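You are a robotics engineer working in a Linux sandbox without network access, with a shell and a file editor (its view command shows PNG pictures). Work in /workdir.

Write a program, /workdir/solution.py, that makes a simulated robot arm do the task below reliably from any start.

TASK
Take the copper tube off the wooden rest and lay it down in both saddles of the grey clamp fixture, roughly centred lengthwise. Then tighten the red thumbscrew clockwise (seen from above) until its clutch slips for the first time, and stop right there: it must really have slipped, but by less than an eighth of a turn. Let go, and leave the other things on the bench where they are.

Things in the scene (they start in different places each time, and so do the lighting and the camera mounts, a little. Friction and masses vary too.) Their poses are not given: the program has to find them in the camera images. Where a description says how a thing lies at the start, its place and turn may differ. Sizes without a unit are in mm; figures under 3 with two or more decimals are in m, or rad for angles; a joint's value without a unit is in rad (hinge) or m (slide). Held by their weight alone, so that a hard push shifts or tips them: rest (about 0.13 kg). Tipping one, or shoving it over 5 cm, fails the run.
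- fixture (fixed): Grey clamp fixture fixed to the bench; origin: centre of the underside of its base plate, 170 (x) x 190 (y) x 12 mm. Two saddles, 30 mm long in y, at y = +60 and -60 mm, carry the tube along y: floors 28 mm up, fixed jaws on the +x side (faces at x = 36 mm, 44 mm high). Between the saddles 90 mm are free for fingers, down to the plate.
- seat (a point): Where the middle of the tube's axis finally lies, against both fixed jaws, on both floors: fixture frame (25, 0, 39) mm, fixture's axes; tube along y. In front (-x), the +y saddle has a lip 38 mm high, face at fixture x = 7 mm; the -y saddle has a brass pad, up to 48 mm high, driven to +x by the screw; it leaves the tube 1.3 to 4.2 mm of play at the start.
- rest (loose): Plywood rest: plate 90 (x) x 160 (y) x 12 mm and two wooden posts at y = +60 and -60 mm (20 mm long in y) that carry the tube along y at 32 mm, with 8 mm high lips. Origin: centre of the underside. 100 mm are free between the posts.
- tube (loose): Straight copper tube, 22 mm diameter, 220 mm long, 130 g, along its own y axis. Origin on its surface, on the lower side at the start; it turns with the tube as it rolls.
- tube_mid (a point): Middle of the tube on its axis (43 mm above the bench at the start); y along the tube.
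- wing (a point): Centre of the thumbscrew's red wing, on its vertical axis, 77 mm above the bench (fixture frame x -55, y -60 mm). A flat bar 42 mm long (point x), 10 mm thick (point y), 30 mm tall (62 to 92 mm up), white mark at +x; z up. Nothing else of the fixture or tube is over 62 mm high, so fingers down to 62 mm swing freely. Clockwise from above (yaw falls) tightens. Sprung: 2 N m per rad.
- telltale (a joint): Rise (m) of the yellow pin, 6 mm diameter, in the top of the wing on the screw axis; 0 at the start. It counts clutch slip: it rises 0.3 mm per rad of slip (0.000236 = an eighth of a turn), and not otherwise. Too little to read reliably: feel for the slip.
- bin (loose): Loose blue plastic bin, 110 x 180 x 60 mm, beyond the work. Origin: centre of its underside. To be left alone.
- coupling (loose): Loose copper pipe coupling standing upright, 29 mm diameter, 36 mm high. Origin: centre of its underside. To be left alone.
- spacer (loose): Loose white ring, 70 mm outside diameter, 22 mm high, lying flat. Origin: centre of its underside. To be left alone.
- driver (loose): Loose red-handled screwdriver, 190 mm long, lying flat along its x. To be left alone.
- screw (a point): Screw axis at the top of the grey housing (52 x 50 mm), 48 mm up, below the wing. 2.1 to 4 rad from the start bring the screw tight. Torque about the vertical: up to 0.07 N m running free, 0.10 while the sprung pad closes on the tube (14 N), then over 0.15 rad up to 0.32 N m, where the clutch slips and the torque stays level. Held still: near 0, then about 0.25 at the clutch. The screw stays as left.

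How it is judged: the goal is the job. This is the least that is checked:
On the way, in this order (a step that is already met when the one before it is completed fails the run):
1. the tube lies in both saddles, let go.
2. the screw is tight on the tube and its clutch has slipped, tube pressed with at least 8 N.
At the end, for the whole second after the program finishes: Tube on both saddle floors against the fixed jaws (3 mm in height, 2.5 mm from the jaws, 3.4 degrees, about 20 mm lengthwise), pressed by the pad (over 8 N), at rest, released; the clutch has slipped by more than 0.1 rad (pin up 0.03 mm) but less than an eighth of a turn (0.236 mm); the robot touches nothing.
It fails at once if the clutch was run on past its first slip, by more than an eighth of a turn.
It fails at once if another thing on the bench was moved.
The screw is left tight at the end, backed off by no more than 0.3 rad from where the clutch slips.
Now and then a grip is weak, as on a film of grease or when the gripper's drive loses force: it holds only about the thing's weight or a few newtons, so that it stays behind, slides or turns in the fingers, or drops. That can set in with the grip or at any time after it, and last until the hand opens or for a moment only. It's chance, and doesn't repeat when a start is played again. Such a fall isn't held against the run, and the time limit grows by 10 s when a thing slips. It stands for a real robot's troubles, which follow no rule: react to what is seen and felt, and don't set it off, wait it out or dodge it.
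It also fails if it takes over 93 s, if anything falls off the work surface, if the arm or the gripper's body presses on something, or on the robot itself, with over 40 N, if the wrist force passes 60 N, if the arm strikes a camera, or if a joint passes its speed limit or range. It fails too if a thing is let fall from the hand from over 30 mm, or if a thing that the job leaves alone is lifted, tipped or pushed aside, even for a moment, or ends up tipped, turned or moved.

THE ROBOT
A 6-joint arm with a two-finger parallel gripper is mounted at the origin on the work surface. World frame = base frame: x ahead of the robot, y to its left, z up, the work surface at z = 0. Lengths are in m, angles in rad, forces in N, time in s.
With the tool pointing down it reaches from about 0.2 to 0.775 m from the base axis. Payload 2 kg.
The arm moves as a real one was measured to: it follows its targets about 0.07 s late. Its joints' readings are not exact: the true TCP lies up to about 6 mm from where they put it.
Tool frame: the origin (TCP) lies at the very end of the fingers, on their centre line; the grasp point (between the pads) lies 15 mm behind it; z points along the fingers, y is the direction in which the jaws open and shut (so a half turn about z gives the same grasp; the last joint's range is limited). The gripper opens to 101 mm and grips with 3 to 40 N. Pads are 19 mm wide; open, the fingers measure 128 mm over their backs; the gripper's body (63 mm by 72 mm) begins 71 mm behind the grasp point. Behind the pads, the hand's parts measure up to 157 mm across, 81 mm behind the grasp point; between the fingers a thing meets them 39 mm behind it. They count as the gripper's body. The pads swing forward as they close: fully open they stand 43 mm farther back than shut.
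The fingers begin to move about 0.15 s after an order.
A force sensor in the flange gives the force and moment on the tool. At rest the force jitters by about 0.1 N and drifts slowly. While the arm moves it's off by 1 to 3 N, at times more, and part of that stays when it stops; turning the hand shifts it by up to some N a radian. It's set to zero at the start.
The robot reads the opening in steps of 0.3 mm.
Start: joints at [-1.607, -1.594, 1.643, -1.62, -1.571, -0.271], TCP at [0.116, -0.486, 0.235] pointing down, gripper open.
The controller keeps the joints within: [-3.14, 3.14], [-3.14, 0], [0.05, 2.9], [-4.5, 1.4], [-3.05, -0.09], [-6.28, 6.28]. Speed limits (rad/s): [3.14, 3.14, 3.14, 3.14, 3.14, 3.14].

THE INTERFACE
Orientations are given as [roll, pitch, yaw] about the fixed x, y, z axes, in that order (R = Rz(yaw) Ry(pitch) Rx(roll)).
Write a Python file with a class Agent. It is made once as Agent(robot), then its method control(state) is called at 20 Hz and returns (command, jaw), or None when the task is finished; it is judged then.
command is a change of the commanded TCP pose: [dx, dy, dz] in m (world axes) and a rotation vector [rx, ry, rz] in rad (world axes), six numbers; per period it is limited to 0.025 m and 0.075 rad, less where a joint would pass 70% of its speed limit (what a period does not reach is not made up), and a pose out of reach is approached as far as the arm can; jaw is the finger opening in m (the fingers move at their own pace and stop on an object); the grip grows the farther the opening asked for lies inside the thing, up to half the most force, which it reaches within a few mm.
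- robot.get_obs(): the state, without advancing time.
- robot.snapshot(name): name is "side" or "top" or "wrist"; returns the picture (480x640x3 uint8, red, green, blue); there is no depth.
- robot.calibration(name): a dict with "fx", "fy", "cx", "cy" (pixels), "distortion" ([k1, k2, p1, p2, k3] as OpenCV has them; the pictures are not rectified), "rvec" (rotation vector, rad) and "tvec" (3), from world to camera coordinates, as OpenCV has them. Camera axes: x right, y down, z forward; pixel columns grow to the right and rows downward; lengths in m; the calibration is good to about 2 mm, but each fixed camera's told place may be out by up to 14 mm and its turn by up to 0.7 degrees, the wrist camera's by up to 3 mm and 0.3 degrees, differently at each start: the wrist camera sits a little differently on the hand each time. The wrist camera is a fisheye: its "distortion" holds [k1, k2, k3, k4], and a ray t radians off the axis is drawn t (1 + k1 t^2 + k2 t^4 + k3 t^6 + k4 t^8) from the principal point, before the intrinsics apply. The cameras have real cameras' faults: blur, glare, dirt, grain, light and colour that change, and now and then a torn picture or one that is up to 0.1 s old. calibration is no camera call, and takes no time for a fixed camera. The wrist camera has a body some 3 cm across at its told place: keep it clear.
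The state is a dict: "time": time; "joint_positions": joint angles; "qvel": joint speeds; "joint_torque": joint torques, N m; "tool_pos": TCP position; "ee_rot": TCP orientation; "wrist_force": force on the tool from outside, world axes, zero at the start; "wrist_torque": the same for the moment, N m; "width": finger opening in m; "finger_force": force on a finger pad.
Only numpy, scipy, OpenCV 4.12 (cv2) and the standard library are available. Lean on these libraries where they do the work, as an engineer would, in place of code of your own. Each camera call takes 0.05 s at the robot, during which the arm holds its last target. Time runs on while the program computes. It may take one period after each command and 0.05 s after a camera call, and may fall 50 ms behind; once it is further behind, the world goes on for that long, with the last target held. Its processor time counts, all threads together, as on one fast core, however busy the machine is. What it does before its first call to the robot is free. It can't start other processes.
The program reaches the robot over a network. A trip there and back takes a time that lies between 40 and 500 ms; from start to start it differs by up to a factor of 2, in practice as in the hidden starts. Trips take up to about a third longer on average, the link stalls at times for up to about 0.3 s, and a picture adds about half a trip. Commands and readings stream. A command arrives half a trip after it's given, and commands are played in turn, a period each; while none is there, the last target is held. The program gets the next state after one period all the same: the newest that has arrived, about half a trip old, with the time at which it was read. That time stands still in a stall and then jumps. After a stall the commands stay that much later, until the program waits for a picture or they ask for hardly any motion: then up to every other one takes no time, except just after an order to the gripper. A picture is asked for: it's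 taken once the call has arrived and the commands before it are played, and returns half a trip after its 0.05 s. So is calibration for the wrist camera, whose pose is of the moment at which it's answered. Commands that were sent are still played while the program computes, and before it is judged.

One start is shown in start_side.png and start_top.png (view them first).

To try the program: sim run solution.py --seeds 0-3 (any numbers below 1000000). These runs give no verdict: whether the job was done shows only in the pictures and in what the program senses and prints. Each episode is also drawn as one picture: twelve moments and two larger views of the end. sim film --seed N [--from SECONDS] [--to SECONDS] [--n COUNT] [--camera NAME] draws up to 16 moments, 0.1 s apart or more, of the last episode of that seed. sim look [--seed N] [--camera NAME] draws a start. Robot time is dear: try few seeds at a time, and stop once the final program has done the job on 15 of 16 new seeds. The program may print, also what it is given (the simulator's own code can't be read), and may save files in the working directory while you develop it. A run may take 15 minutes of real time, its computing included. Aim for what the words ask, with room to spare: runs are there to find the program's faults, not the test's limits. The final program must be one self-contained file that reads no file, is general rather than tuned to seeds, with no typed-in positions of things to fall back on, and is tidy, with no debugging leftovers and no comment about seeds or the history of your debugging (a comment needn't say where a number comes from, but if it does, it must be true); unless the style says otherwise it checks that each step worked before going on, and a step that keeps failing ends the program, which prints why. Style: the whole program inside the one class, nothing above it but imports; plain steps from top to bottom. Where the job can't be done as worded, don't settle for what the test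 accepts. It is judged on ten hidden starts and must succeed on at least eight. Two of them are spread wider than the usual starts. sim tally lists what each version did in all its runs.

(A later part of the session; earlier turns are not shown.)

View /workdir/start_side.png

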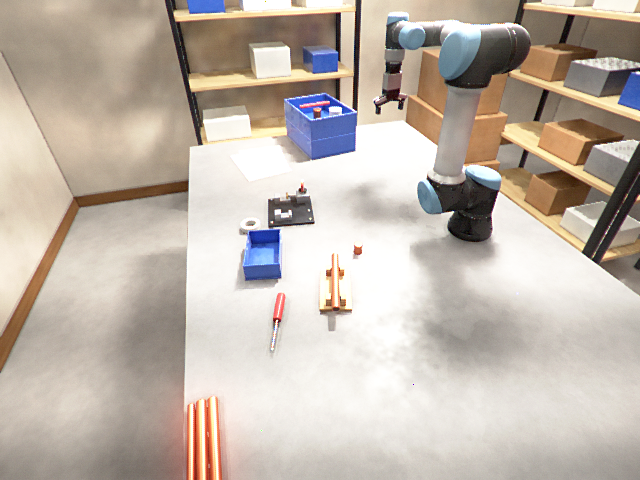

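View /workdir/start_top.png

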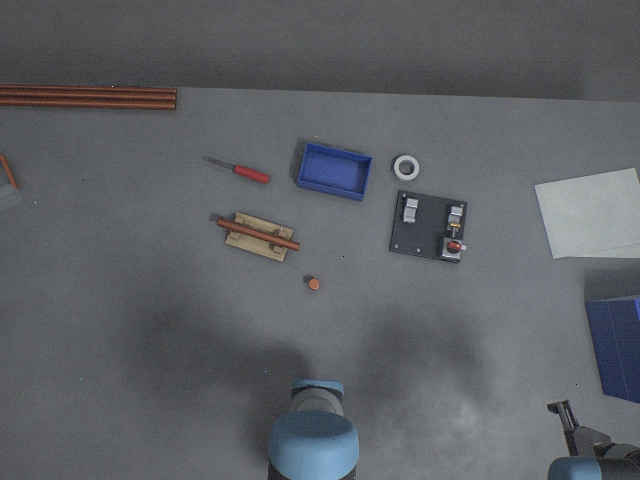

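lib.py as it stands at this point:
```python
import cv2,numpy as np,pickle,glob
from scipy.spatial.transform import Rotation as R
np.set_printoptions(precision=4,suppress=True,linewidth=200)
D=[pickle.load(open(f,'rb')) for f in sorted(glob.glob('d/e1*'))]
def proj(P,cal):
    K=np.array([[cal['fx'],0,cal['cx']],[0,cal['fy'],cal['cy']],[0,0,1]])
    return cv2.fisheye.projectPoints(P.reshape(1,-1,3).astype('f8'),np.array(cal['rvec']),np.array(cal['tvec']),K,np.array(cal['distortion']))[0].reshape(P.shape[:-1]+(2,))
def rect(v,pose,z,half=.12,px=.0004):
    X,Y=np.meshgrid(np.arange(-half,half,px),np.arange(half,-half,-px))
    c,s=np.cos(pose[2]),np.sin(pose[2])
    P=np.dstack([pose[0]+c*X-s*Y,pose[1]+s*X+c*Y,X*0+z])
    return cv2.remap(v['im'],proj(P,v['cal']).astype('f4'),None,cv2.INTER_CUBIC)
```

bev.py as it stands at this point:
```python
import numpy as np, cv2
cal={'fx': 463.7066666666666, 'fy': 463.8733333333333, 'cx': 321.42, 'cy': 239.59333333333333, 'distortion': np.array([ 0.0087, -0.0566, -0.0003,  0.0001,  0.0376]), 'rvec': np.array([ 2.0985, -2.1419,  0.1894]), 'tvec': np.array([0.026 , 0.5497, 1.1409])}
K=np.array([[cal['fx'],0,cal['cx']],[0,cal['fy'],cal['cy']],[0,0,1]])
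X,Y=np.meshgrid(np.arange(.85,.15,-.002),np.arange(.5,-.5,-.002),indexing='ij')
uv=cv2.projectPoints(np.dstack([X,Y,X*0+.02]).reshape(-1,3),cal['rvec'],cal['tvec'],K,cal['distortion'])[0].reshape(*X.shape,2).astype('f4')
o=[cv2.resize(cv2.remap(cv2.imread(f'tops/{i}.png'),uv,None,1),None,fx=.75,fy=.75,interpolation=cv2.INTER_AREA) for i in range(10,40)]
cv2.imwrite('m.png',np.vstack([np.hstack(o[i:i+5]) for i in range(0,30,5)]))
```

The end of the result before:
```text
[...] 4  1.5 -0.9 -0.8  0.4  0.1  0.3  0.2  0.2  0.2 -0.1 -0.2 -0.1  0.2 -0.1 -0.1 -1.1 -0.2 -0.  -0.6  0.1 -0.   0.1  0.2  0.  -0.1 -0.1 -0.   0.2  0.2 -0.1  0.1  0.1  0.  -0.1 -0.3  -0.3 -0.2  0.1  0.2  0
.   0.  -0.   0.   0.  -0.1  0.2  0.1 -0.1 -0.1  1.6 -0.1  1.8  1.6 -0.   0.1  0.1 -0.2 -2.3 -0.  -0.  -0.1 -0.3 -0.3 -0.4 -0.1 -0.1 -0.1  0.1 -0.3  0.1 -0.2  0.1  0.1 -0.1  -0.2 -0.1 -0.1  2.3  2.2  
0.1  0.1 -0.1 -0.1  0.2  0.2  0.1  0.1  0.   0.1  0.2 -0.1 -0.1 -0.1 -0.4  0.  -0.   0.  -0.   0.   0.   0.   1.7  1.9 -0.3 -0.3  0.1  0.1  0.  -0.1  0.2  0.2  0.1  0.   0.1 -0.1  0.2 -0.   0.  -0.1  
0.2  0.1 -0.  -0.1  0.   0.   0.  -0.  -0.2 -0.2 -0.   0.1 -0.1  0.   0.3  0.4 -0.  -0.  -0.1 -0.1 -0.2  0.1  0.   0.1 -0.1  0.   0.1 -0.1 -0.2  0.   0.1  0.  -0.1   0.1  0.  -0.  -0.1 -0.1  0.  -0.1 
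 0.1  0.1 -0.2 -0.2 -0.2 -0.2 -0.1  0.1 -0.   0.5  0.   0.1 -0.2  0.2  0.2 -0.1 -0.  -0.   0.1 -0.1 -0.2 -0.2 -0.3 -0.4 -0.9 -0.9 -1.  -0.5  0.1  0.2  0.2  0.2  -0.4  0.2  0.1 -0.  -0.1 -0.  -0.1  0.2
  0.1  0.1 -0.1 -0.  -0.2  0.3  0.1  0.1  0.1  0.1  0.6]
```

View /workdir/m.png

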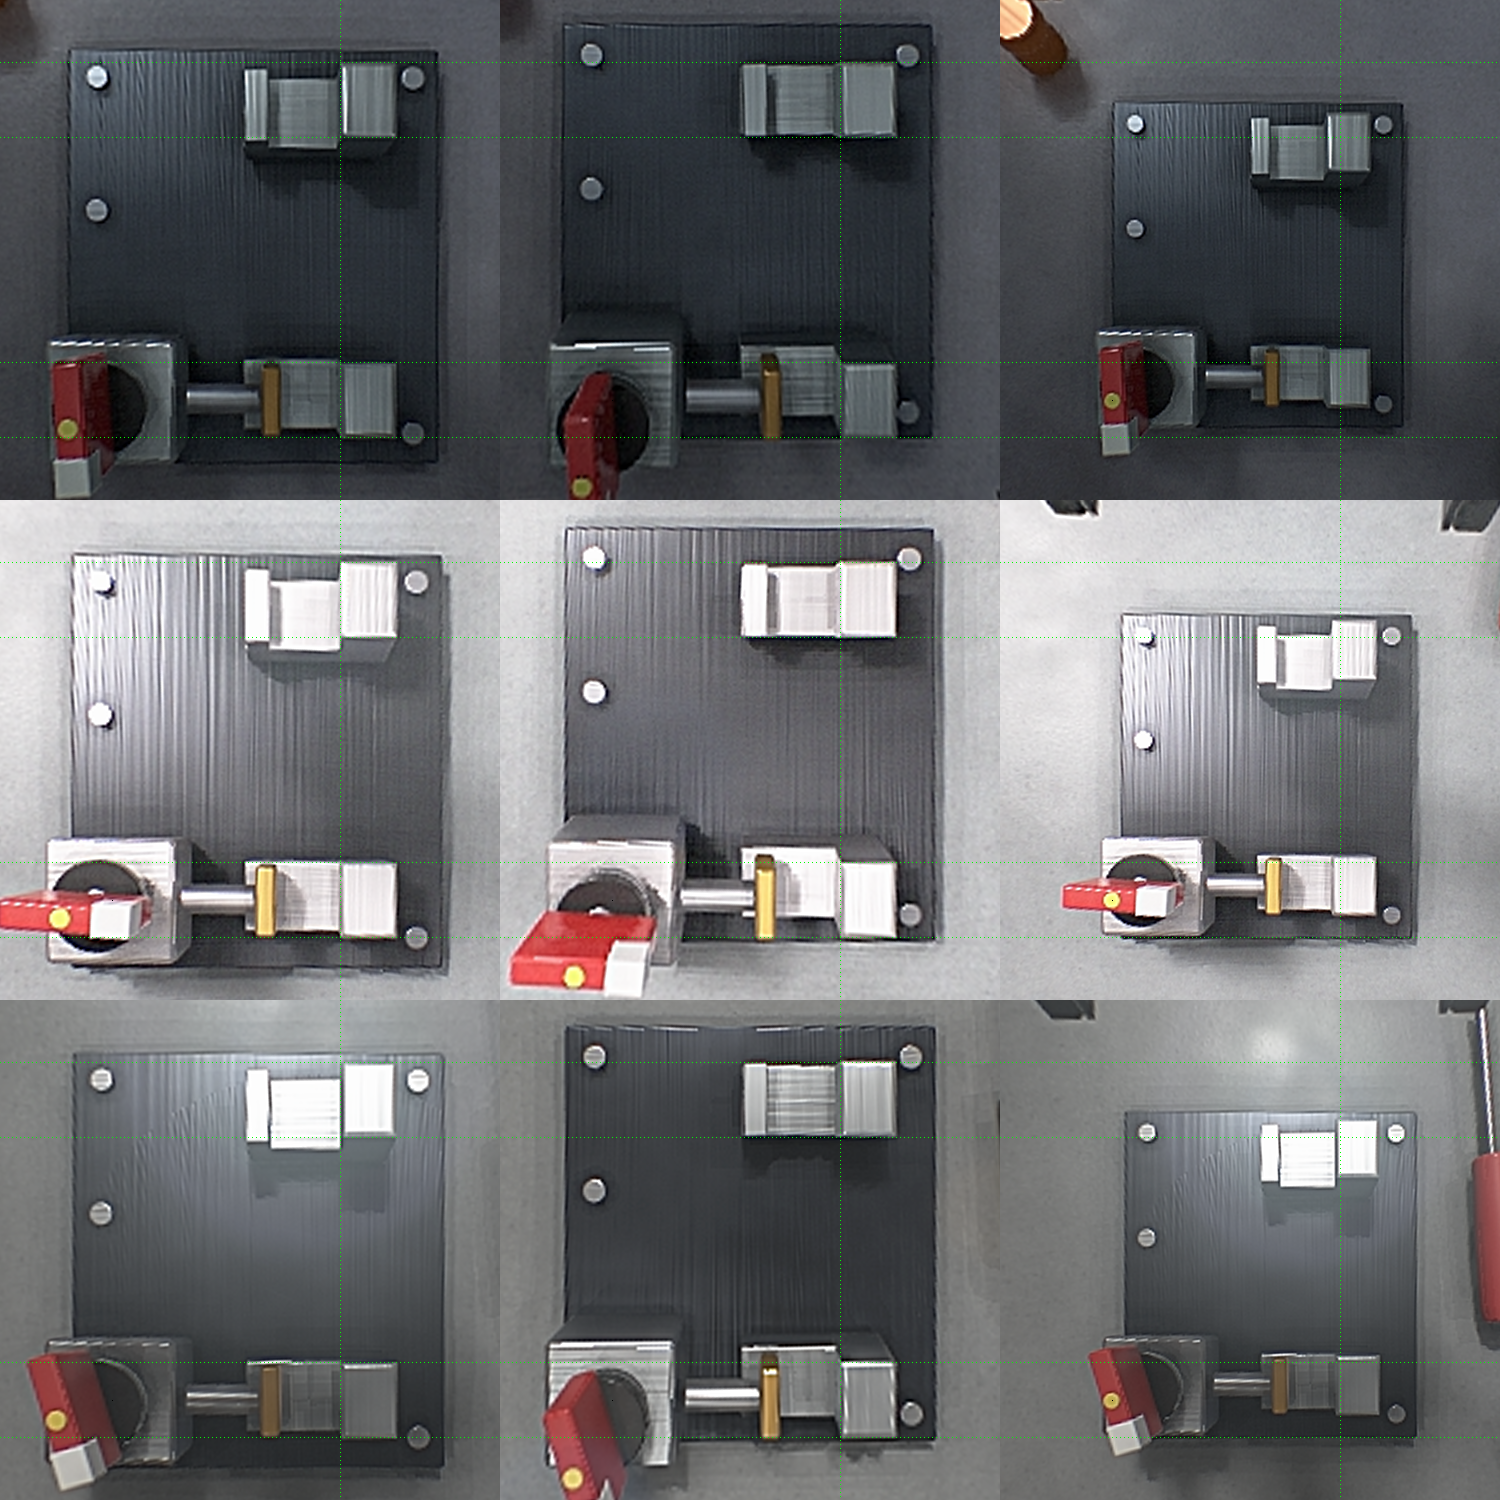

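```bash
cd /workdir; cat > solution.py <<'E'
import cv2
import numpy as np
from scipy.ndimage import map_coordinates
from scipy.optimize import least_squares, minimize
from scipy.spatial.transform import Rotation


class Agent:
    """Lays the copper tube in the clamp, then tightens the thumbscrew until it slips.

    The steps are generators that yield one command per control period.
    A pose is [x, y, z, yaw, pitch]. The tube's pose is that of its middle, with
    the tube along the pose's x axis, as the tool's x axis is when it holds it.
    """

    PERIOD = 0.05
    TRIES = 4

    # Places in the fixture's frame.
    SEAT = np.array([0.025, 0.0, 0.039])
    PIN = np.array([-0.055, -0.060, 0.093])
    BOLTS = np.array([[-0.070, 0.080, 0.016], [0.072, 0.080, 0.016],
                      [-0.070, 0.020, 0.016], [0.072, -0.080, 0.016]])

    TUBE_RADIUS = 0.011
    TUBE_LENGTH = 0.220
    TUBE_START_HEIGHT = 0.043
    WING_THICKNESS = 0.010

    JAW_OPEN = 0.101
    JAW_READY = 0.038
    GRASP_DEPTH = 0.015
    TRAVEL_HEIGHT = 0.112

    def __init__(self, robot):
        self.robot = robot
        self.state = None
        self.pose = None
        self.jaw = self.JAW_OPEN
        self.steps = self.job()

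    def control(self, state):
        self.state = state
        try:
            return next(self.steps), self.jaw
        except StopIteration:
            print("Done: the tube is clamped and the clutch has slipped.")
        except RuntimeError as reason:
            print(f"Stopped: {reason}.")
        return None

    # ------------------------------------------------------------------ the job

    def job(self):
        self.pose = np.r_[self.state["tool_pos"], self.state["ee_rot"][2], 0.0]
        self.read_wrist_camera()
        fixture, tube = self.survey_bench()
        yield from self.measure_fixture(fixture)
        yield from self.put_tube_in_clamp(tube)
        yield from self.tighten_screw()

    def survey_bench(self):
        """Rough poses of the fixture and the tube, from the top camera."""
        for _ in range(self.TRIES):
            view = self.top_view()
            fixture, tube = self.spot_fixture(view), self.spot_tube(view, self.TUBE_START_HEIGHT)
            if fixture is not None and tube is not None:
                return fixture, tube
        raise RuntimeError("the top camera does not show both the fixture and the tube")

    def measure_fixture(self, rough):
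        """Looks from three sides, which also tells where the camera sits on the hand."""
        yield from self.move([*rough[:2], 0.13, rough[3] - np.pi / 2, 0], stop_short=True)
        turns = [-np.pi / 2, 0, np.pi / 2]
        for _ in range(self.TRIES):
            views = []
            for turn in turns:
                yield from self.move(self.viewpoint(rough, rough[3] + turn))
                views.append((yield from self.wrist_view()))
            if self.fit_fixture(views, rough):
                self.wing_yaw = self.fit_wing(views)
                return
            turns.reverse()
        raise RuntimeError("the fixture's bolts and pin could not be measured")

    def put_tube_in_clamp(self, rough):
        tube = yield from self.measure_tube(rough)
        for _ in range(self.TRIES):
            laid = (yield from self.pick_tube(tube)) and (yield from self.lay_tube())
            yield from self.let_go()
            tube = yield from self.measure_tube(self.seat_pose() if laid else None)
            if self.is_seated(tube):
                return
            print("The tube is not in both saddles: picking it up again.")
        raise RuntimeError("the tube could not be laid in both saddles")

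    def measure_tube(self, rough):
        """The tube's pose from two wrist pictures; searches the bench if it is not at `rough`."""
        for _ in range(self.TRIES):
            if rough is None:
                yield from self.move([*self.pose[:2], 0.25, self.pose[3], 0])
                rough = self.spot_tube((yield from self.wrist_view()), 0.025)
                if rough is None:
                    yield from self.move(self.viewpoint(self.seat_pose(), self.seat_pose()[3], 0.25))
                    continue
            views = []
            for side in (-0.035, 0.035):
                yield from self.move(self.viewpoint(rough, self.hand_yaw(rough[3]), side=side))
                views.append((yield from self.wrist_view()))
            tube = self.fit_tube(views, rough)
            if tube is not None:
                return tube
            rough = None
        raise RuntimeError("the tube could not be found")

    def pick_tube(self, tube):
        """Grips the tube at its middle and lifts it. True if it is then in the hand."""
        fingers = self.rotation(tube).apply([0, 0, 1])
        self.grip_depth = min(self.GRASP_DEPTH, tube[2] - self.floor_height(tube[:3]) - 0.003)
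        grasp = tube + np.r_[fingers * self.grip_depth, 0, 0]
        self.jaw = self.JAW_READY
        yield from self.move([*grasp[:2], self.pose[2], *grasp[3:]])
        yield from self.move(grasp - np.r_[fingers * 0.04, 0, 0])
        yield from self.settle()
        if not (yield from self.lower(grasp, speed=0.04, lead=0.012, limit=7.0)):
            return False
        if not (yield from self.grip(2 * self.TUBE_RADIUS)):
            return False
        yield from self.move([*grasp[:2], self.TRAVEL_HEIGHT, *grasp[3:]], speed=0.12)
        return self.holds(2 * self.TUBE_RADIUS)

    def lay_tube(self):
        """Carries the tube over and lowers it until it rests. False if it is lost on the way."""
        seat = self.seat_pose(play=0.0009) - [0, 0, self.grip_depth - 0.002, 0, 0]
        yield from self.move([*seat[:2], self.TRAVEL_HEIGHT, *seat[3:]], speed=0.2)
        if not self.holds(2 * self.TUBE_RADIUS):
            return False
        yield from self.move(seat + [0, 0, 0.026, 0, 0], speed=0.12)
        yield from self.settle()
        yield from self.lower(seat - [0, 0, 0.007, 0, 0], speed=0.012, lead=0.003, limit=6.0, give=True)
        return True

    def is_seated(self, tube):
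        axis = self.rotation(tube).apply([1, 0, 0])
        points = tube[:3] + np.outer([-0.06, 0, 0.06], axis)
        off = self.fixture_turn.inv().apply(points - self.fixture_origin) - self.SEAT
        return (np.abs(off[:, 0] + 0.003).max() < 0.007 and abs(off[1, 1]) < 0.012
                and np.abs(off[:, 2]).max() < 0.005)

    def tighten_screw(self):
        yaw = self.hand_yaw(self.wing_yaw)
        grasp = np.r_[self.on_fixture([*self.PIN[:2], 0.069]), yaw, 0]
        self.jaw = self.JAW_READY
        yield from self.move([*self.pose[:2], self.TRAVEL_HEIGHT, *self.pose[3:]])
        yield from self.move([*grasp[:2], self.TRAVEL_HEIGHT, yaw, 0])
        yield from self.settle()
        yield from self.lower(grasp, speed=0.04, lead=0.012, limit=7.0)
        yield from self.grip(self.WING_THICKNESS)
        for _ in range(int(5.0 / 0.025)):
            yield from self.step(self.pose - [0, 0, 0, 0.025, 0])
        yield from self.settle()
        yield from self.wait(10)
        yield from self.let_go()

    # ------------------------------------------------------------ arm and gripper

    @staticmethod
    def rotation(pose):
        return Rotation.from_euler("xyz", [np.pi, pose[4], pose[3]])

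    @staticmethod
    def hand_yaw(yaw):
        """Of the two hand turns that give the same grasp, the one that leaves room to tighten."""
        return yaw % np.pi

    def step(self, pose):
        turn = self.rotation(pose) * self.rotation(self.pose).inv()
        command = np.r_[pose[:3] - self.pose[:3], turn.as_rotvec()]
        self.pose = pose
        yield command

    def wait(self, periods):
        for _ in range(periods):
            yield np.zeros(6)

    def move(self, goal, speed=0.28, stop_short=False):
        """A smooth straight move, slow enough that the controller cuts no command short."""
        if stop_short:
            return
        start, way = self.pose, np.asarray(goal) - self.pose
        length, turn = np.linalg.norm(way[:3]), np.linalg.norm(way[3:])
        seconds = max(length / speed, turn / 0.9, (turn + length / 0.35) / 1.25, np.sqrt(length * 3))
        periods = int(seconds / self.PERIOD) + 1
        for k in range(1, periods + 1):
            yield from self.step(start + way * (1 - np.cos(np.pi * k / periods)) / 2)

    def lag(self):
        """How far the commanded pose is ahead of the newest reading: distance and angle."""
        turn = self.rotation(self.pose) * Rotation.from_euler("xyz", self.state["ee_rot"]).inv()
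        return np.linalg.norm(self.pose[:3] - self.state["tool_pos"]), turn.magnitude()

    def settle(self):
        """Waits until the readings show the arm at rest at the commanded pose."""
        for _ in range(40):
            distance, angle = self.lag()
            if distance < 0.001 and angle < 0.01 and np.abs(self.state["qvel"]).max() < 0.015:
                return
            yield from self.wait(1)

    def mean_load(self, periods=4):
        """The wrist's force and moment, averaged while standing still."""
        loads = []
        for _ in range(periods):
            yield from self.wait(1)
            loads.append(self.load())
        return np.mean(loads, axis=0)

    def load(self):
        return np.r_[self.state["wrist_force"], self.state["wrist_torque"]]

    def lower(self, goal, speed, lead, limit, give=False):
        """Goes down to `goal`, at most `lead` ahead of the readings. False if it meets something."""
        zero = yield from self.mean_load()
        goal = np.array(goal)
        for _ in range(300):
            force = (self.load() - zero)[:3]
            if force[2] > limit:
                yield from self.step(np.r_[self.state["tool_pos"], self.pose[3:]])
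                return False
            way = goal - self.pose
            left = np.linalg.norm(way[:3])
            if left < 1e-6 and self.lag()[0] < 0.001:
                return True
            stride = np.clip(lead - self.lag()[0], 0, speed * self.PERIOD)
            yield from self.step(self.pose + way * min(1, stride / max(left, 1e-9)))
        return False

    def holds(self, width):
        return abs(self.state["width"] - width) < 0.004 and self.state["finger_force"] > 10

    def grip(self, width):
        """Closes the fingers. True once they firmly hold something `width` thick."""
        self.jaw = 0.0
        firm = 0
        for _ in range(45):
            yield from self.wait(1)
            firm = firm + 1 if self.holds(width) else 0
            if firm == 4:
                return True
        return False

    def let_go(self):
        """Opens the fingers and rises clear."""
        self.jaw = self.JAW_READY
        for _ in range(50):
            yield from self.wait(1)
            if self.state["width"] > self.JAW_READY - 0.003:
                break
        else:
            raise RuntimeError("the gripper does not open")
        yield from self.move([*self.pose[:2], max(self.pose[2], self.TRAVEL_HEIGHT), *self.pose[3:]])
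        self.jaw = self.JAW_OPEN

    # ------------------------------------------------------------------- cameras

    def read_wrist_camera(self):
        """Keeps the wrist camera's lens, and its told place on the hand."""
        self.lens = self.robot.calibration("wrist")
        to_world = Rotation.from_rotvec(self.lens["rvec"]).inv()
        to_tool = Rotation.from_euler("xyz", self.state["ee_rot"]).inv()
        self.mount_place = to_tool.apply(-to_world.apply(self.lens["tvec"]) - self.state["tool_pos"])
        self.mount_turn = to_tool * to_world
        self.mount_error = np.zeros(6)

    def top_view(self):
        return {"image": self.robot.snapshot("top"), "lens": self.robot.calibration("top")}

    def wrist_view(self):
        yield from self.wait(6)
        image = self.robot.snapshot("wrist")
        state = self.robot.get_obs()
        return {"image": image, "lens": self.lens, "tool_pos": np.array(state["tool_pos"]),
                "tool_turn": Rotation.from_euler("xyz", state["ee_rot"])}

    def viewpoint(self, pose, yaw, height=TRAVEL_HEIGHT, side=0.0):
        """A hand pose from which the wrist camera sees the thing at `pose` clear of the fingers."""
        shift = Rotation.from_euler("z", yaw).apply([-0.05, side, 0])
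        return np.r_[pose[:2] + shift[:2], height, yaw, 0]

    def wrist_camera_pose(self, view):
        place = view["tool_pos"] + view["tool_turn"].apply(self.mount_place + self.mount_error[:3])
        return place, view["tool_turn"] * self.mount_turn * Rotation.from_rotvec(self.mount_error[3:])

    def project(self, view, points):
        """Pixels at which world points appear in a view."""
        lens = view["lens"]
        matrix = np.array([[lens["fx"], 0, lens["cx"]], [0, lens["fy"], lens["cy"]], [0, 0, 1]])
        flat = np.ascontiguousarray(points, dtype=float).reshape(1, -1, 3)
        if "tool_pos" in view:
            place, turn = self.wrist_camera_pose(view)
            model, rvec, tvec = cv2.fisheye, turn.inv().as_rotvec(), -turn.inv().apply(place)
        else:
            model, rvec, tvec = cv2, np.asarray(lens["rvec"]), np.asarray(lens["tvec"])
        pixels = model.projectPoints(flat, rvec, tvec, matrix, np.asarray(lens["distortion"]))[0]
        return pixels.reshape(*np.shape(points)[:-1], 2)

    @staticmethod
    def grid(centre, half, cell):
        """A level square of world points around `centre`; x runs along the rows."""
        steps = np.arange(-round(half / cell), round(half / cell) + 1) * cell
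        x, y = np.meshgrid(steps, steps)
        return np.dstack([x, y, 0 * x]) + centre

    def plan(self, view, layer, points):
        """A layer of the view's picture, resampled on a grid of world points."""
        pixels = self.project(view, points).astype(np.float32)
        return cv2.remap(layer, pixels, None, cv2.INTER_CUBIC, borderMode=cv2.BORDER_REPLICATE)

    @staticmethod
    def colours(view):
        """Layers of a picture: log brightness, red over green, green over blue; the bench is neutral."""
        logs = np.log(cv2.GaussianBlur(view["image"].astype(np.float32), (0, 0), 0.8) + 8)
        logs -= np.median(logs[60:280:4, 100:540:4], axis=(0, 1))
        return logs.max(axis=2), logs[..., 0] - logs[..., 1], logs[..., 1] - logs[..., 2]

    def copper(self, view):
        _, red, yellow = self.colours(view)
        layer = np.clip(np.minimum(red - 0.5 * np.maximum(yellow - red, 0), 3 * yellow), 0, 0.45)
        return cv2.morphologyEx(layer, cv2.MORPH_CLOSE, np.ones((3, 3)))

    # ------------------------------------------------------------- finding things

    def match(self, plan, points, boxes, half, yaws):
        """Best score and pose in a plan for a pattern of boxes (x, y, size x, size y, value)."""
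        cell = points[0, 1, 0] - points[0, 0, 0]
        window = self.grid(np.zeros(3), half, cell)
        best = (-1.0, None)
        for yaw in yaws:
            local = window @ Rotation.from_euler("z", yaw).as_matrix()
            pattern = np.zeros(window.shape[:2] + plan.shape[2:], np.float32)
            for x, y, size_x, size_y, value in boxes:
                pattern[(abs(local[..., 0] - x) < size_x / 2) & (abs(local[..., 1] - y) < size_y / 2)] = value
            _, score, _, (u, v) = cv2.minMaxLoc(cv2.matchTemplate(plan, pattern, cv2.TM_CCOEFF_NORMED))
            if score > best[0]:
                best = (score, np.r_[points[v + len(window) // 2, u + len(window) // 2], yaw, 0])
        return best

    def spot_fixture(self, view):
        """Rough pose of the fixture: a dark plate with light saddles, and a housing with a red wing."""
        points = self.grid([0.5, 0, 0.03], 0.56, 0.004)[:, 35:-35]
        light, red, yellow = (self.plan(view, layer, points) for layer in self.colours(view))
        light -= cv2.GaussianBlur(light, (0, 0), 15)
        plan = np.dstack([np.clip(light, -0.3, 0.3), cv2.blur(np.clip(red - yellow, 0, 0.6), (7, 7)) * 3])
        boxes = [(0, 0, 0.17, 0.19, (-1, 0)), (0.026, 0.06, 0.06, 0.03, (1, 0)),
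                 (0.026, -0.06, 0.06, 0.03, (1, 0)), (-0.055, -0.06, 0.052, 0.05, (0.5, 1.5))]
        score, pose = self.match(plan, points, boxes, 0.125, np.radians(np.arange(-180, 180, 6)))
        self.sc = score
        return pose if score > 0.3 else None

    def spot_tube(self, view, height, near=None):
        """Rough pose of the tube: a copper bar of its size, on the bench or close to `near`."""
        if near is None:
            points = self.grid([0.5, 0, height], 0.6, 0.004)[:, 45:-45]
        else:
            points = self.grid([*near[:2], height], 0.2, 0.004)
        plan = self.plan(view, self.copper(view), points)
        plan += np.random.default_rng(0).normal(0, 0.02, plan.shape).astype(np.float32)
        boxes = [(0, 0, self.TUBE_LENGTH, 2 * self.TUBE_RADIUS, 1)]
        score, pose = self.match(plan, points, boxes, 0.125, np.radians(np.arange(0, 180, 3)))
        self.sc = score
        return pose if score > 0.45 else None

    def disc_scores(self, view, layer, points, radius):
        """How much a layer looks like a bright disc around each point of a grid."""
        cell = points[0, 1, 0] - points[0, 0, 0]
        distance = np.linalg.norm(self.grid(np.zeros(3), 1.5 * radius, cell), axis=2)
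        disc = np.clip((radius - distance) / 0.001 + 0.5, 0, 1).astype(np.float32)
        plan = cv2.copyMakeBorder(self.plan(view, layer, points), *[len(disc) // 2] * 4, cv2.BORDER_REPLICATE)
        return cv2.matchTemplate(plan, disc, cv2.TM_CCOEFF_NORMED)

    def find_marks(self, view, rough):
        """The bolt heads and the pin that a view shows: (place on the fixture, pixel) each."""
        image = view["image"].astype(np.float32)
        grey, yellow = image.mean(axis=2), image[..., 1] - image[..., 2]
        marks = [(bolt, grey, 0.005) for bolt in self.BOLTS] + [(self.PIN, yellow, 0.003)]

        # The shift and turn at which all the marks together fit best.
        scores = [cv2.dilate(self.disc_scores(view, layer, self.grid([*rough[:2], place[2]], 0.16, 0.001), radius),
                             np.ones((5, 5))) for place, layer, radius in marks[-2:]]
        best = (-np.inf, None, None)
        for yaw in rough[3] + np.radians(np.arange(-14, 15)):
            arms = Rotation.from_euler("z", yaw).apply([place for place, _, _ in marks])
            corners = np.round(arms[:, :2] * 1000).astype(int) + 120
            total = sum(scores[k == 4][v:v + 81, u:u + 81] for k, (u, v) in enumerate(corners))
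            _, score, _, shift = cv2.minMaxLoc(cv2.blur(total, (3, 3)))
            if score > best[0]:
                best = (score, arms, np.r_[rough[:2] + (np.array(shift) - 40) / 1000, 0])

        # Each mark's own centre.
        found = []
        for arm, (place, layer, radius) in zip(best[1], marks):
            points = self.grid(best[2] + arm, 0.013, 0.0002)
            _, score, _, (u, v) = cv2.minMaxLoc(self.disc_scores(view, layer, points, radius)[40:-40, 40:-40])
            if score > 0.6:
                found.append((place, self.project(view, points[v + 40, u + 40])))
        return found

    def fit_fixture(self, views, rough):
        """Fits the fixture's pose and the camera mount's error to the marks. True if they agree."""
        found = [self.find_marks(view, rough) for view in views]
        if min(map(len, found)) < 2 or sum(map(len, found)) < 9:
            return False
        spread = np.array([0.005] * 2 + [0.002] * 3 + [0.003] * 3)

        def misfit(x):
            self.fixture_origin, self.fixture_turn = x[:3], Rotation.from_euler("xyz", x[[4, 5, 3]])
            self.fixture_yaw, self.mount_error = x[3], x[6:]
            errors = [self.project(view, self.on_fixture([place for place, _ in marks]))
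                      - [pixel for _, pixel in marks] for view, marks in zip(views, found)]
            return np.r_[np.concatenate(errors).ravel(), 0.2 * x[4:] / spread]

        fit = least_squares(misfit, np.r_[rough[:2], 0, rough[3], np.zeros(8)], x_scale=0.001)
        fit = least_squares(misfit, fit.x, x_scale=0.001, loss="cauchy", f_scale=0.4)
        errors = np.linalg.norm(misfit(fit.x)[:-len(spread)].reshape(-1, 2), axis=1)
        self.dbg = (fit.x, errors)
        return np.sum(errors < 0.8) >= max(9, 0.75 * len(errors)) and abs(fit.x[2]) < 0.015

    def on_fixture(self, place):
        return self.fixture_origin + self.fixture_turn.apply(place)

    def seat_pose(self, play=0.0):
        return np.r_[self.on_fixture(self.SEAT - [play, 0, 0]), self.fixture_yaw + np.pi / 2, 0]

    def floor_height(self, point):
        """Height of the fixture's plate or the bench, whichever lies under a point."""
        x, y, _ = self.fixture_turn.inv().apply(point - self.fixture_origin)
        return self.fixture_origin[2] + (0.012 if abs(x) < 0.11 and abs(y) < 0.12 else 0.0)

    def fit_wing(self, views):
        """The wing's direction: where the plane of its top is red in every view."""
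        points = self.grid(self.on_fixture(self.PIN - [0, 0, 0.001]), 0.024, 0.0005)
        red = np.min([self.plan(view, self.colours(view)[1], points) for view in views], axis=0)
        mask = red > 0.5 * np.percentile(red, 97)
        arms = (points - points.mean(axis=(0, 1)))[mask][:, :2]
        along = np.linalg.eigh(arms.T @ arms)[1][:, 1]
        return np.arctan2(along[1], along[0])

    def fit_tube(self, views, rough):
        """The pose at which the tube's outline best parts copper from the rest, or None."""
        spots = [self.spot_tube(view, rough[2], near=rough) for view in views]
        if any(spot is None for spot in spots):
            return None
        layers = [cv2.GaussianBlur(self.copper(view), (0, 0), 1.0) for view in views]
        eyes = [self.wrist_camera_pose(view)[0] for view in views]
        stations = np.linspace(-0.1, 0.1, 41)[:, None]
        half, scale = self.TUBE_LENGTH / 2, np.array([0.001] * 3 + [0.01] * 2)

        def contrast(pose, margin):
            axis, total = self.rotation(pose).apply([1, 0, 0]), 0.0
            for view, layer, eye in zip(views, layers, eyes):
                across = np.cross(axis, pose[:3] - eye)
                across /= np.linalg.norm(across)
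                outline = []
                for grow in (-margin, margin):
                    sides = [pose[:3] + stations * axis + s * (self.TUBE_RADIUS + grow) * across for s in (-1, 1)]
                    ends = [pose[:3] + s * (half + 0.004 + 1.5 * grow) * axis + stations[::5] * 0.06 * across
                            for s in (-1, 1)]
                    outline.append(np.vstack(sides + ends))
                pixels = self.project(view, np.array(outline))
                inside, outside = map_coordinates(layer, [pixels[..., 1], pixels[..., 0]], order=1)
                total += np.mean(inside - outside) / len(views)
            return total

        pose = np.r_[(spots[0][:3] + spots[1][:3]) / 2, self.hand_yaw(spots[0][3]), 0]
        for margin in (0.005, 0.002):
            start = pose / scale
            simplex = np.vstack([start, start + np.diag([1, 1, 3, 0.5, 3]) * margin * 1000])
            fit = minimize(lambda x: -contrast(x * scale, margin), start, method="Nelder-Mead",
                           options={"initial_simplex": simplex, "xatol": 0.15, "fatol": 1e-3, "maxfev": 250})
            pose = fit.x * scale
        self.sc = -fit.fun
        return pose if -fit.fun > 0.08 else None
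E
cat > off.py <<'E'
from lib import *
import time,solution
from bev import cal
a=solution.Agent(None)
for i in range(40):
    v=dict(image=cv2.imread(f'tops/{i}.png')[...,::-1].copy(),lens=cal);t0=time.process_time()
    f=a.spot_fixture(v);s=a.sc;t=a.spot_tube(v,.043);print(i,round(s,2),f,round(a.sc,2),t,round(time.process_time()-t0,2))
for d in D:
    a=solution.Agent(type('r',(),{'calibration':lambda s,n:d[1]['cal']})());a.state=d[1]['st'];a.read_wrist_camera()
    V=[None]+[dict(image=x['im'],lens=x['cal'],tool_pos=x['st']['tool_pos'],tool_turn=R.from_euler('xyz',x['st']['ee_rot'])) for x in d[1:]]
    f=d[1]['f'];t=d[1]['t'];t0=time.process_time()
    print(a.fit_fixture(V[1:4],np.r_[f[1:3],0,f[3],0]),*a.dbg,a.fit_wing(V[1:4])-a.fixture_yaw,time.process_time()-t0)
    for vs in (V[4:6],V[5:7],V[4:5]*2):
        t0=time.process_time();print(a.fit_tube(vs,np.r_[t[1:3],.043,t[3],0]),a.sc,time.process_time()-t0)
E
python3 off.py
```

```text
0 0.73 [ 0.544   0.164   0.03   -0.3142  0.    ] 0.81 [ 0.52   -0.224   0.043   1.7279  0.    ] 0.67
1 0.73 [ 0.532  -0.116   0.03    0.3142  0.    ] 0.88 [0.636  0.26   0.043  1.1519 0.    ] 0.64
2 0.48 [ 0.596   0.24    0.03   -0.3142  0.    ] 0.81 [ 0.46   -0.06    0.043   1.5184  0.    ] 0.68
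3 0.74 [ 0.544 -0.1    0.03   0.     0.   ] 0.86 [0.564  0.136  0.043  0.8901 0.    ] 0.7
4 0.75 [ 0.66    0.192   0.03   -0.3142  0.    ] 0.86 [ 0.456  -0.176   0.043   1.4137  0.    ] 0.74
5 0.8 [ 0.476  -0.252   0.03   -0.1047  0.    ] 0.84 [0.608  0.124  0.043  1.0996 0.    ] 0.5
6 0.71 [ 0.516   0.22    0.03   -0.1047  0.    ] 0.8 [ 0.504  -0.196   0.043   1.6755  0.    ] 0.49
7 0.76 [ 0.376  -0.24    0.03   -0.2094  0.    ] 0.8 [0.548  0.216  0.043  1.5184 0.    ] 0.46
8 0.77 [0.58   0.352  0.03   0.1047 0.    ] 0.85 [ 0.472  -0.264   0.043   1.0996  0.    ] 0.47
9 0.77 [ 0.532  -0.076   0.03    0.2094  0.    ] 0.89 [0.452 0.164 0.043 1.885 0.   ] 0.43
10 0.78 [ 0.532   0.12    0.03   -0.3142  0.    ] 0.88 [ 0.48   -0.092   0.043   1.9373  0.    ] 0.56
11 0.71 [ 0.588   0.176   0.03   -0.3142  0.    ] 0.84 [ 0.48   -0.216   0.043   0.8901  0.    ] 0.48
12 0.62 [ 0.612  -0.28    0.03   -0.2094  0.    ] 0.88 [0.548  0.308  0.043  1.1519 0.    ] 0.47
13 0.74 [ 0.504  -0.256   0.03   -0.1047  0.    ] 0.69 [0.576  0.284  0.043  1.3614 0.    ] 0.59
14 0.57 [ 0.612  -0.068   0.03    0.2094  0.    ] 0.88 [0.684  0.276  0.043  2.0944 0.    ] 0.53
15 0.67 [ 0.5     0.184   0.03   -0.3142  0.    ] 0.78 [ 0.476  -0.168   0.043   1.1519  0.    ] 0.49
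16 0.63 [ 0.596  -0.312   0.03   -0.1047  0.    ] 0.85 [0.416  0.236  0.043  2.0944 0.    ] 0.57
17 0.73 [ 0.504   0.212   0.03   -0.1047  0.    ] 0.84 [ 0.468  -0.096   0.043   1.8326  0.    ] 0.73
18 0.78 [ 0.556  -0.1     0.03   -0.3142  0.    ] 0.76 [0.556  0.18   0.043  1.8326 0.    ] 0.69
19 0.73 [ 0.504  -0.108   0.03   -0.3142  0.    ] 0.87 [0.42   0.188  0.043  1.7279 0.    ] 0.65
20 0.75 [ 0.552 -0.148  0.03   0.     0.   ] 0.89 [0.432  0.204  0.043  1.6755 0.    ] 0.71
21 0.58 [ 0.508   0.168   0.03   -0.2094  0.    ] 0.89 [ 0.572  -0.14    0.043   1.4137  0.    ] 0.63
22 0.7 [ 0.424  -0.112   0.03    0.1047  0.    ] 0.85 [0.532  0.204  0.043  1.7279 0.    ] 0.57
23 0.5 [ 0.6     0.304   0.03   -0.3142  0.    ] 0.84 [ 0.612 -0.076  0.043  1.885  0.   ] 0.59
24 0.8 [ 0.476 -0.136  0.03   0.     0.   ] 0.88 [0.54   0.152  0.043  1.4661 0.    ] 0.49
25 0.64 [ 0.58    0.06    0.03   -0.1047  0.    ] 0.84 [ 0.428  -0.136   0.043   1.9373  0.    ] 0.43
26 0.78 [0.632  0.232  0.03   0.1047 0.    ] 0.83 [ 0.488  -0.188   0.043   1.2043  0.    ] 0.5
27 0.58 [ 0.656  -0.244   0.03   -0.1047  0.    ] 0.88 [0.536  0.28   0.043  1.1519 0.    ] 0.57
28 0.73 [ 0.504   0.14    0.03   -0.3142  0.    ] 0.83 [ 0.568  -0.1     0.043   1.7279  0.    ] 0.61
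29 0.66 [ 0.544   0.084   0.03   -0.1047  0.    ] 0.88 [ 0.436  -0.256   0.043   1.4661  0.    ] 0.49
30 0.76 [0.484  0.16   0.03   0.1047 0.    ] 0.85 [ 0.492  -0.236   0.043   1.0996  0.    ] 0.45
31 0.74 [ 0.468 -0.3    0.03   0.     0.   ] 0.83 [0.6    0.284  0.043  1.5708 0.    ] 0.45
32 0.76 [ 0.664  -0.104   0.03   -0.1047  0.    ] 0.89 [0.484  0.24   0.043  1.3614 0.    ] 0.73
33 0.66 [ 0.492  -0.192   0.03   -0.2094  0.    ] 0.84 [0.632  0.276  0.043  1.4137 0.    ] 0.69
34 0.69 [0.484  0.188  0.03   0.1047 0.    ] 0.86 [ 0.548  -0.172   0.043   1.8326  0.    ] 0.72
35 0.67 [ 0.448  -0.32    0.03    0.3142  0.    ] 0.79 [0.552  0.128  0.043  1.8326 0.    ] 0.67
36 0.55 [ 0.616   0.332   0.03   -0.1047  0.    ] 0.76 [ 0.536  -0.096   0.043   1.7279  0.    ] 0.71
37 0.76 [ 0.472  -0.316   0.03    0.1047  0.    ] 0.85 [0.44   0.184  0.043  1.5184 0.    ] 0.74
38 0.6 [0.568 0.28  0.03  0.    0.   ] 0.87 [ 0.52   -0.172   0.043   1.4137  0.    ] 0.77
39 0.62 [ 0.472  -0.072   0.03   -0.1047  0.    ] 0.82 [0.504  0.256  0.043  1.3614 0.    ] 0.54
True [ 0.5418 -0.1335 -0.0027  0.2902  0.0034  0.0072  0.0012  0.004   0.      0.0021  0.0006  0.    ] [0.1114 0.2419 0.0394 0.1635 0.0672 0.2059 0.2607 0.2432 0.1476 0.189  0.0379 0.1246 0.1479 0.9678 0.5404] 1.3615876512520066 0.39207594399999834
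[ 0.6418  0.2348  0.0426  1.1667 -0.0163] 0.29746538400650024 0.41839810499999786
[0.6438 0.2411 0.0521 1.1626 0.1251] 0.2797144055366516 0.4110456500000019
[ 0.639   0.2306  0.0482  1.1765 -0.1006] 0.30583611130714417 0.5598566940000005
True [ 0.5443  0.132  -0.002  -0.2697 -0.0036  0.0089  0.0015  0.001   0.      0.0017  0.0026  0.0009] [0.1537 0.1263 0.1386 0.0185 0.3969 0.0446 0.1672 0.1035 0.2504 0.0775 0.1024 0.4365 0.1101] 3.0785954721289133 0.29080966100000083
[ 0.5238 -0.2404  0.0397  1.7496  0.0984] 0.24899375438690186 0.32338537799999756
[ 0.5231 -0.2398  0.0435  1.7512  0.0297] 0.23373284935951233 0.24744029199999673
[ 0.5251 -0.2466  0.0419  1.7464 -0.0142] 0.2726288437843323 0.266666800000003
True [ 0.5925  0.2138 -0.0036 -0.2274 -0.0018  0.0048  0.0024  0.0016 -0.      0.0014 -0.0016 -0.0009] [0.1941 0.0319 0.172  0.1619 0.1043 0.1566 0.2545 0.0416 0.3434 0.1041 0.1145 0.1972 0.1012 0.3166 0.1904] 1.4334237192364427 0.28840849200000207
[ 0.4641 -0.0821  0.0376  1.607   0.0801] 0.25193387269973755 0.2365200559999998
[ 0.4639 -0.0813  0.0415  1.6017  0.0216] 0.23371753096580505 0.3839950690000009
[ 0.4642 -0.082   0.0375  1.6043  0.0831] 0.2557635009288788 0.41249167699999845
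```

```bash
cd /workdir; python3 - <<'E'
s=open('solution.py').read()
s=s.replace("        yield from self.move([*rough[:2], 0.13, rough[3] - np.pi / 2, 0], stop_short=True)\n","").replace(", stop_short=False","").replace("        if stop_short:\n            return\n","").replace("(-0.035, 0.035)","(-0.05, 0.05)")
open('solution.py','w').write(s)
E
cat > harness.txt <<'E'

import pickle, functools, inspect
_Base=Agent
class Agent(_Base):
    def __init__(s,robot):
        np.set_printoptions(precision=4,suppress=True,linewidth=200)
        s.log=[];s.views=[];s.ev=[];super().__init__(robot)
    def control(s,st):
        r=super().control(st)
        s.log.append(dict(st,pose=None if s.pose is None else s.pose.copy(),jaw=s.jaw))
        if r is None:
            name='%.3f_%.3f'%tuple(getattr(s,'fixture_origin',[0,0])[:2]);print('log',name)
            pickle.dump(dict(log=s.log,views=s.views,ev=s.ev,attr={k:v for k,v in vars(s).items() if k.startswith(('mount','fixture','lens','wing'))}),open('/workdir/d/r_'+name+'.pk','wb'))
        return r
def _wrap(n):
    f=getattr(_Base,n)
    def note(s,a,r,t):
        if n.endswith('_view'): s.views.append(r);return
        s.ev.append((n,t,len(s.log),r));x=''
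        if n=='fit_fixture': x=(s.fixture_origin,s.fixture_turn.as_rotvec(),s.mount_error,len(s.dbg[1]),np.sort(s.dbg[1])[-3:]) if hasattr(s,'dbg') else ''
        if n=='is_seated': x=s.fixture_turn.inv().apply(a[0][:3]-s.fixture_origin)-s.SEAT,a[0][3]-s.fixture_yaw-np.pi/2
        if n in('lower','grip'): x=s.state['tool_pos'],s.state['width'],round(s.state['finger_force'],1)
        print('%5.1f'%s.state['time'],n,r,x)
    if inspect.isgeneratorfunction(f):
        def g(s,*a,**k):
            t=len(s.log);r=yield from f(s,*a,**k);note(s,a,r,t);return r
    else:
        def g(s,*a,**k):
            t=len(s.log);r=f(s,*a,**k);note(s,a,r,t);return r
    setattr(Agent,n,g)
for _n in 'top_view wrist_view fit_fixture fit_wing fit_tube pick_tube lay_tube lower grip is_seated turn_wing tighten_screw'.split():
    if hasattr(_Base,_n): _wrap(_n)
E
cat > go.sh <<'E'
cat solution.py harness.txt > dev.py; sim run dev.py --seeds $1
E
sh go.sh 0-1
```

```text
seed 0: ran (43.07 s, 1.23 s of it while the program computed)
  peaks (forces smoothed over 0.04 s; joint_speed as a share of its limit): {'wrist_N': 27.92, 'joint_speed': 0.48}
  printed:
      8.4 fit_fixture True (array([ 0.5442,  0.132 , -0.0023]), array([-0.0008,  0.0081, -0.2697]), array([0.0014, 0.0011, 0.    , 0.0023, 0.0015, 0.0005]), 13, array([0.2782, 0.2792, 0.3078]))
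      8.4 fit_wing 2.795291866408046 
     11.5 fit_tube [ 0.525  -0.2462  0.0409  1.748  -0.0011] 
     14.1 lower True (array([ 0.5249, -0.2462,  0.0268]), 0.037961, 0.0)
     14.7 grip True (array([ 0.5251, -0.2463,  0.0261]), 0.021054, 18.2)
     15.4 pick_tube True 
     20.9 lower False (array([0.5683, 0.1255, 0.0218]), 0.021054, 19.7)
     20.9 lay_tube True 
     23.6 fit_tube [0.5678 0.1263 0.0366 1.3003 0.0044] 
     23.6 is_seated True (array([-0.0011,  0.0007,  0.    ]), np.float64(-0.0007846329623144577))
     27.8 lower True (array([0.4757, 0.0888, 0.0678]), 0.037961, 0.0)
     28.4 grip True (array([0.4762, 0.0896, 0.0677]), 0.009251, 19.4)
     41.7 tighten_screw None 
    Done: the tube is clamped and the clutch has slipped.
    log 0.544_0.132
seed 1: ran (38.43 s, 1.08 s of it while the program computed)
  peaks (forces smoothed over 0.04 s; joint_speed as a share of its limit): {'wrist_N': 23.34, 'joint_speed': 0.49}
  printed:
      7.4 fit_fixture True (array([ 0.5417, -0.1334, -0.0028]), array([0.0027, 0.008 , 0.2899]), array([0.001 , 0.0038, 0.    , 0.0027, 0.0007, 0.    ]), 15, array([0.299 , 0.3047, 0.8044]))
      7.4 fit_wing 1.7414302116421843 
     10.5 fit_tube [ 0.6412  0.2338  0.0407  1.1675 -0.003 ] 
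     13.3 lower True (array([0.6412, 0.2338, 0.0266]), 0.037961, 0.0)
     13.8 grip True (array([0.6414, 0.2338, 0.0259]), 0.020735, 18.5)
     14.6 pick_tube True 
     19.7 lower False (array([ 0.5656, -0.1267,  0.0246]), 0.020735, 24.0)
     19.7 lay_tube True 
     22.4 fit_tube [ 0.5648 -0.1257  0.0372  1.861  -0.0032] 
     22.4 is_seated True (array([-0.001 ,  0.001 ,  0.0012]), np.float64(0.00022254753365746893))
     24.7 lower True (array([ 0.5067, -0.2067,  0.0671]), 0.037961, 0.0)
     25.3 grip True (array([ 0.5059, -0.2065,  0.0666]), 0.00957, 16.2)
     37.0 tighten_screw None 
    Done: the tube is clamped and the clutch has slipped.
    log 0.542_-0.133
seed 0 drawn, picture: /workdir/pics/film_6_0.png
seed 1 drawn, picture: /workdir/pics/film_6_1.png
2 run
```

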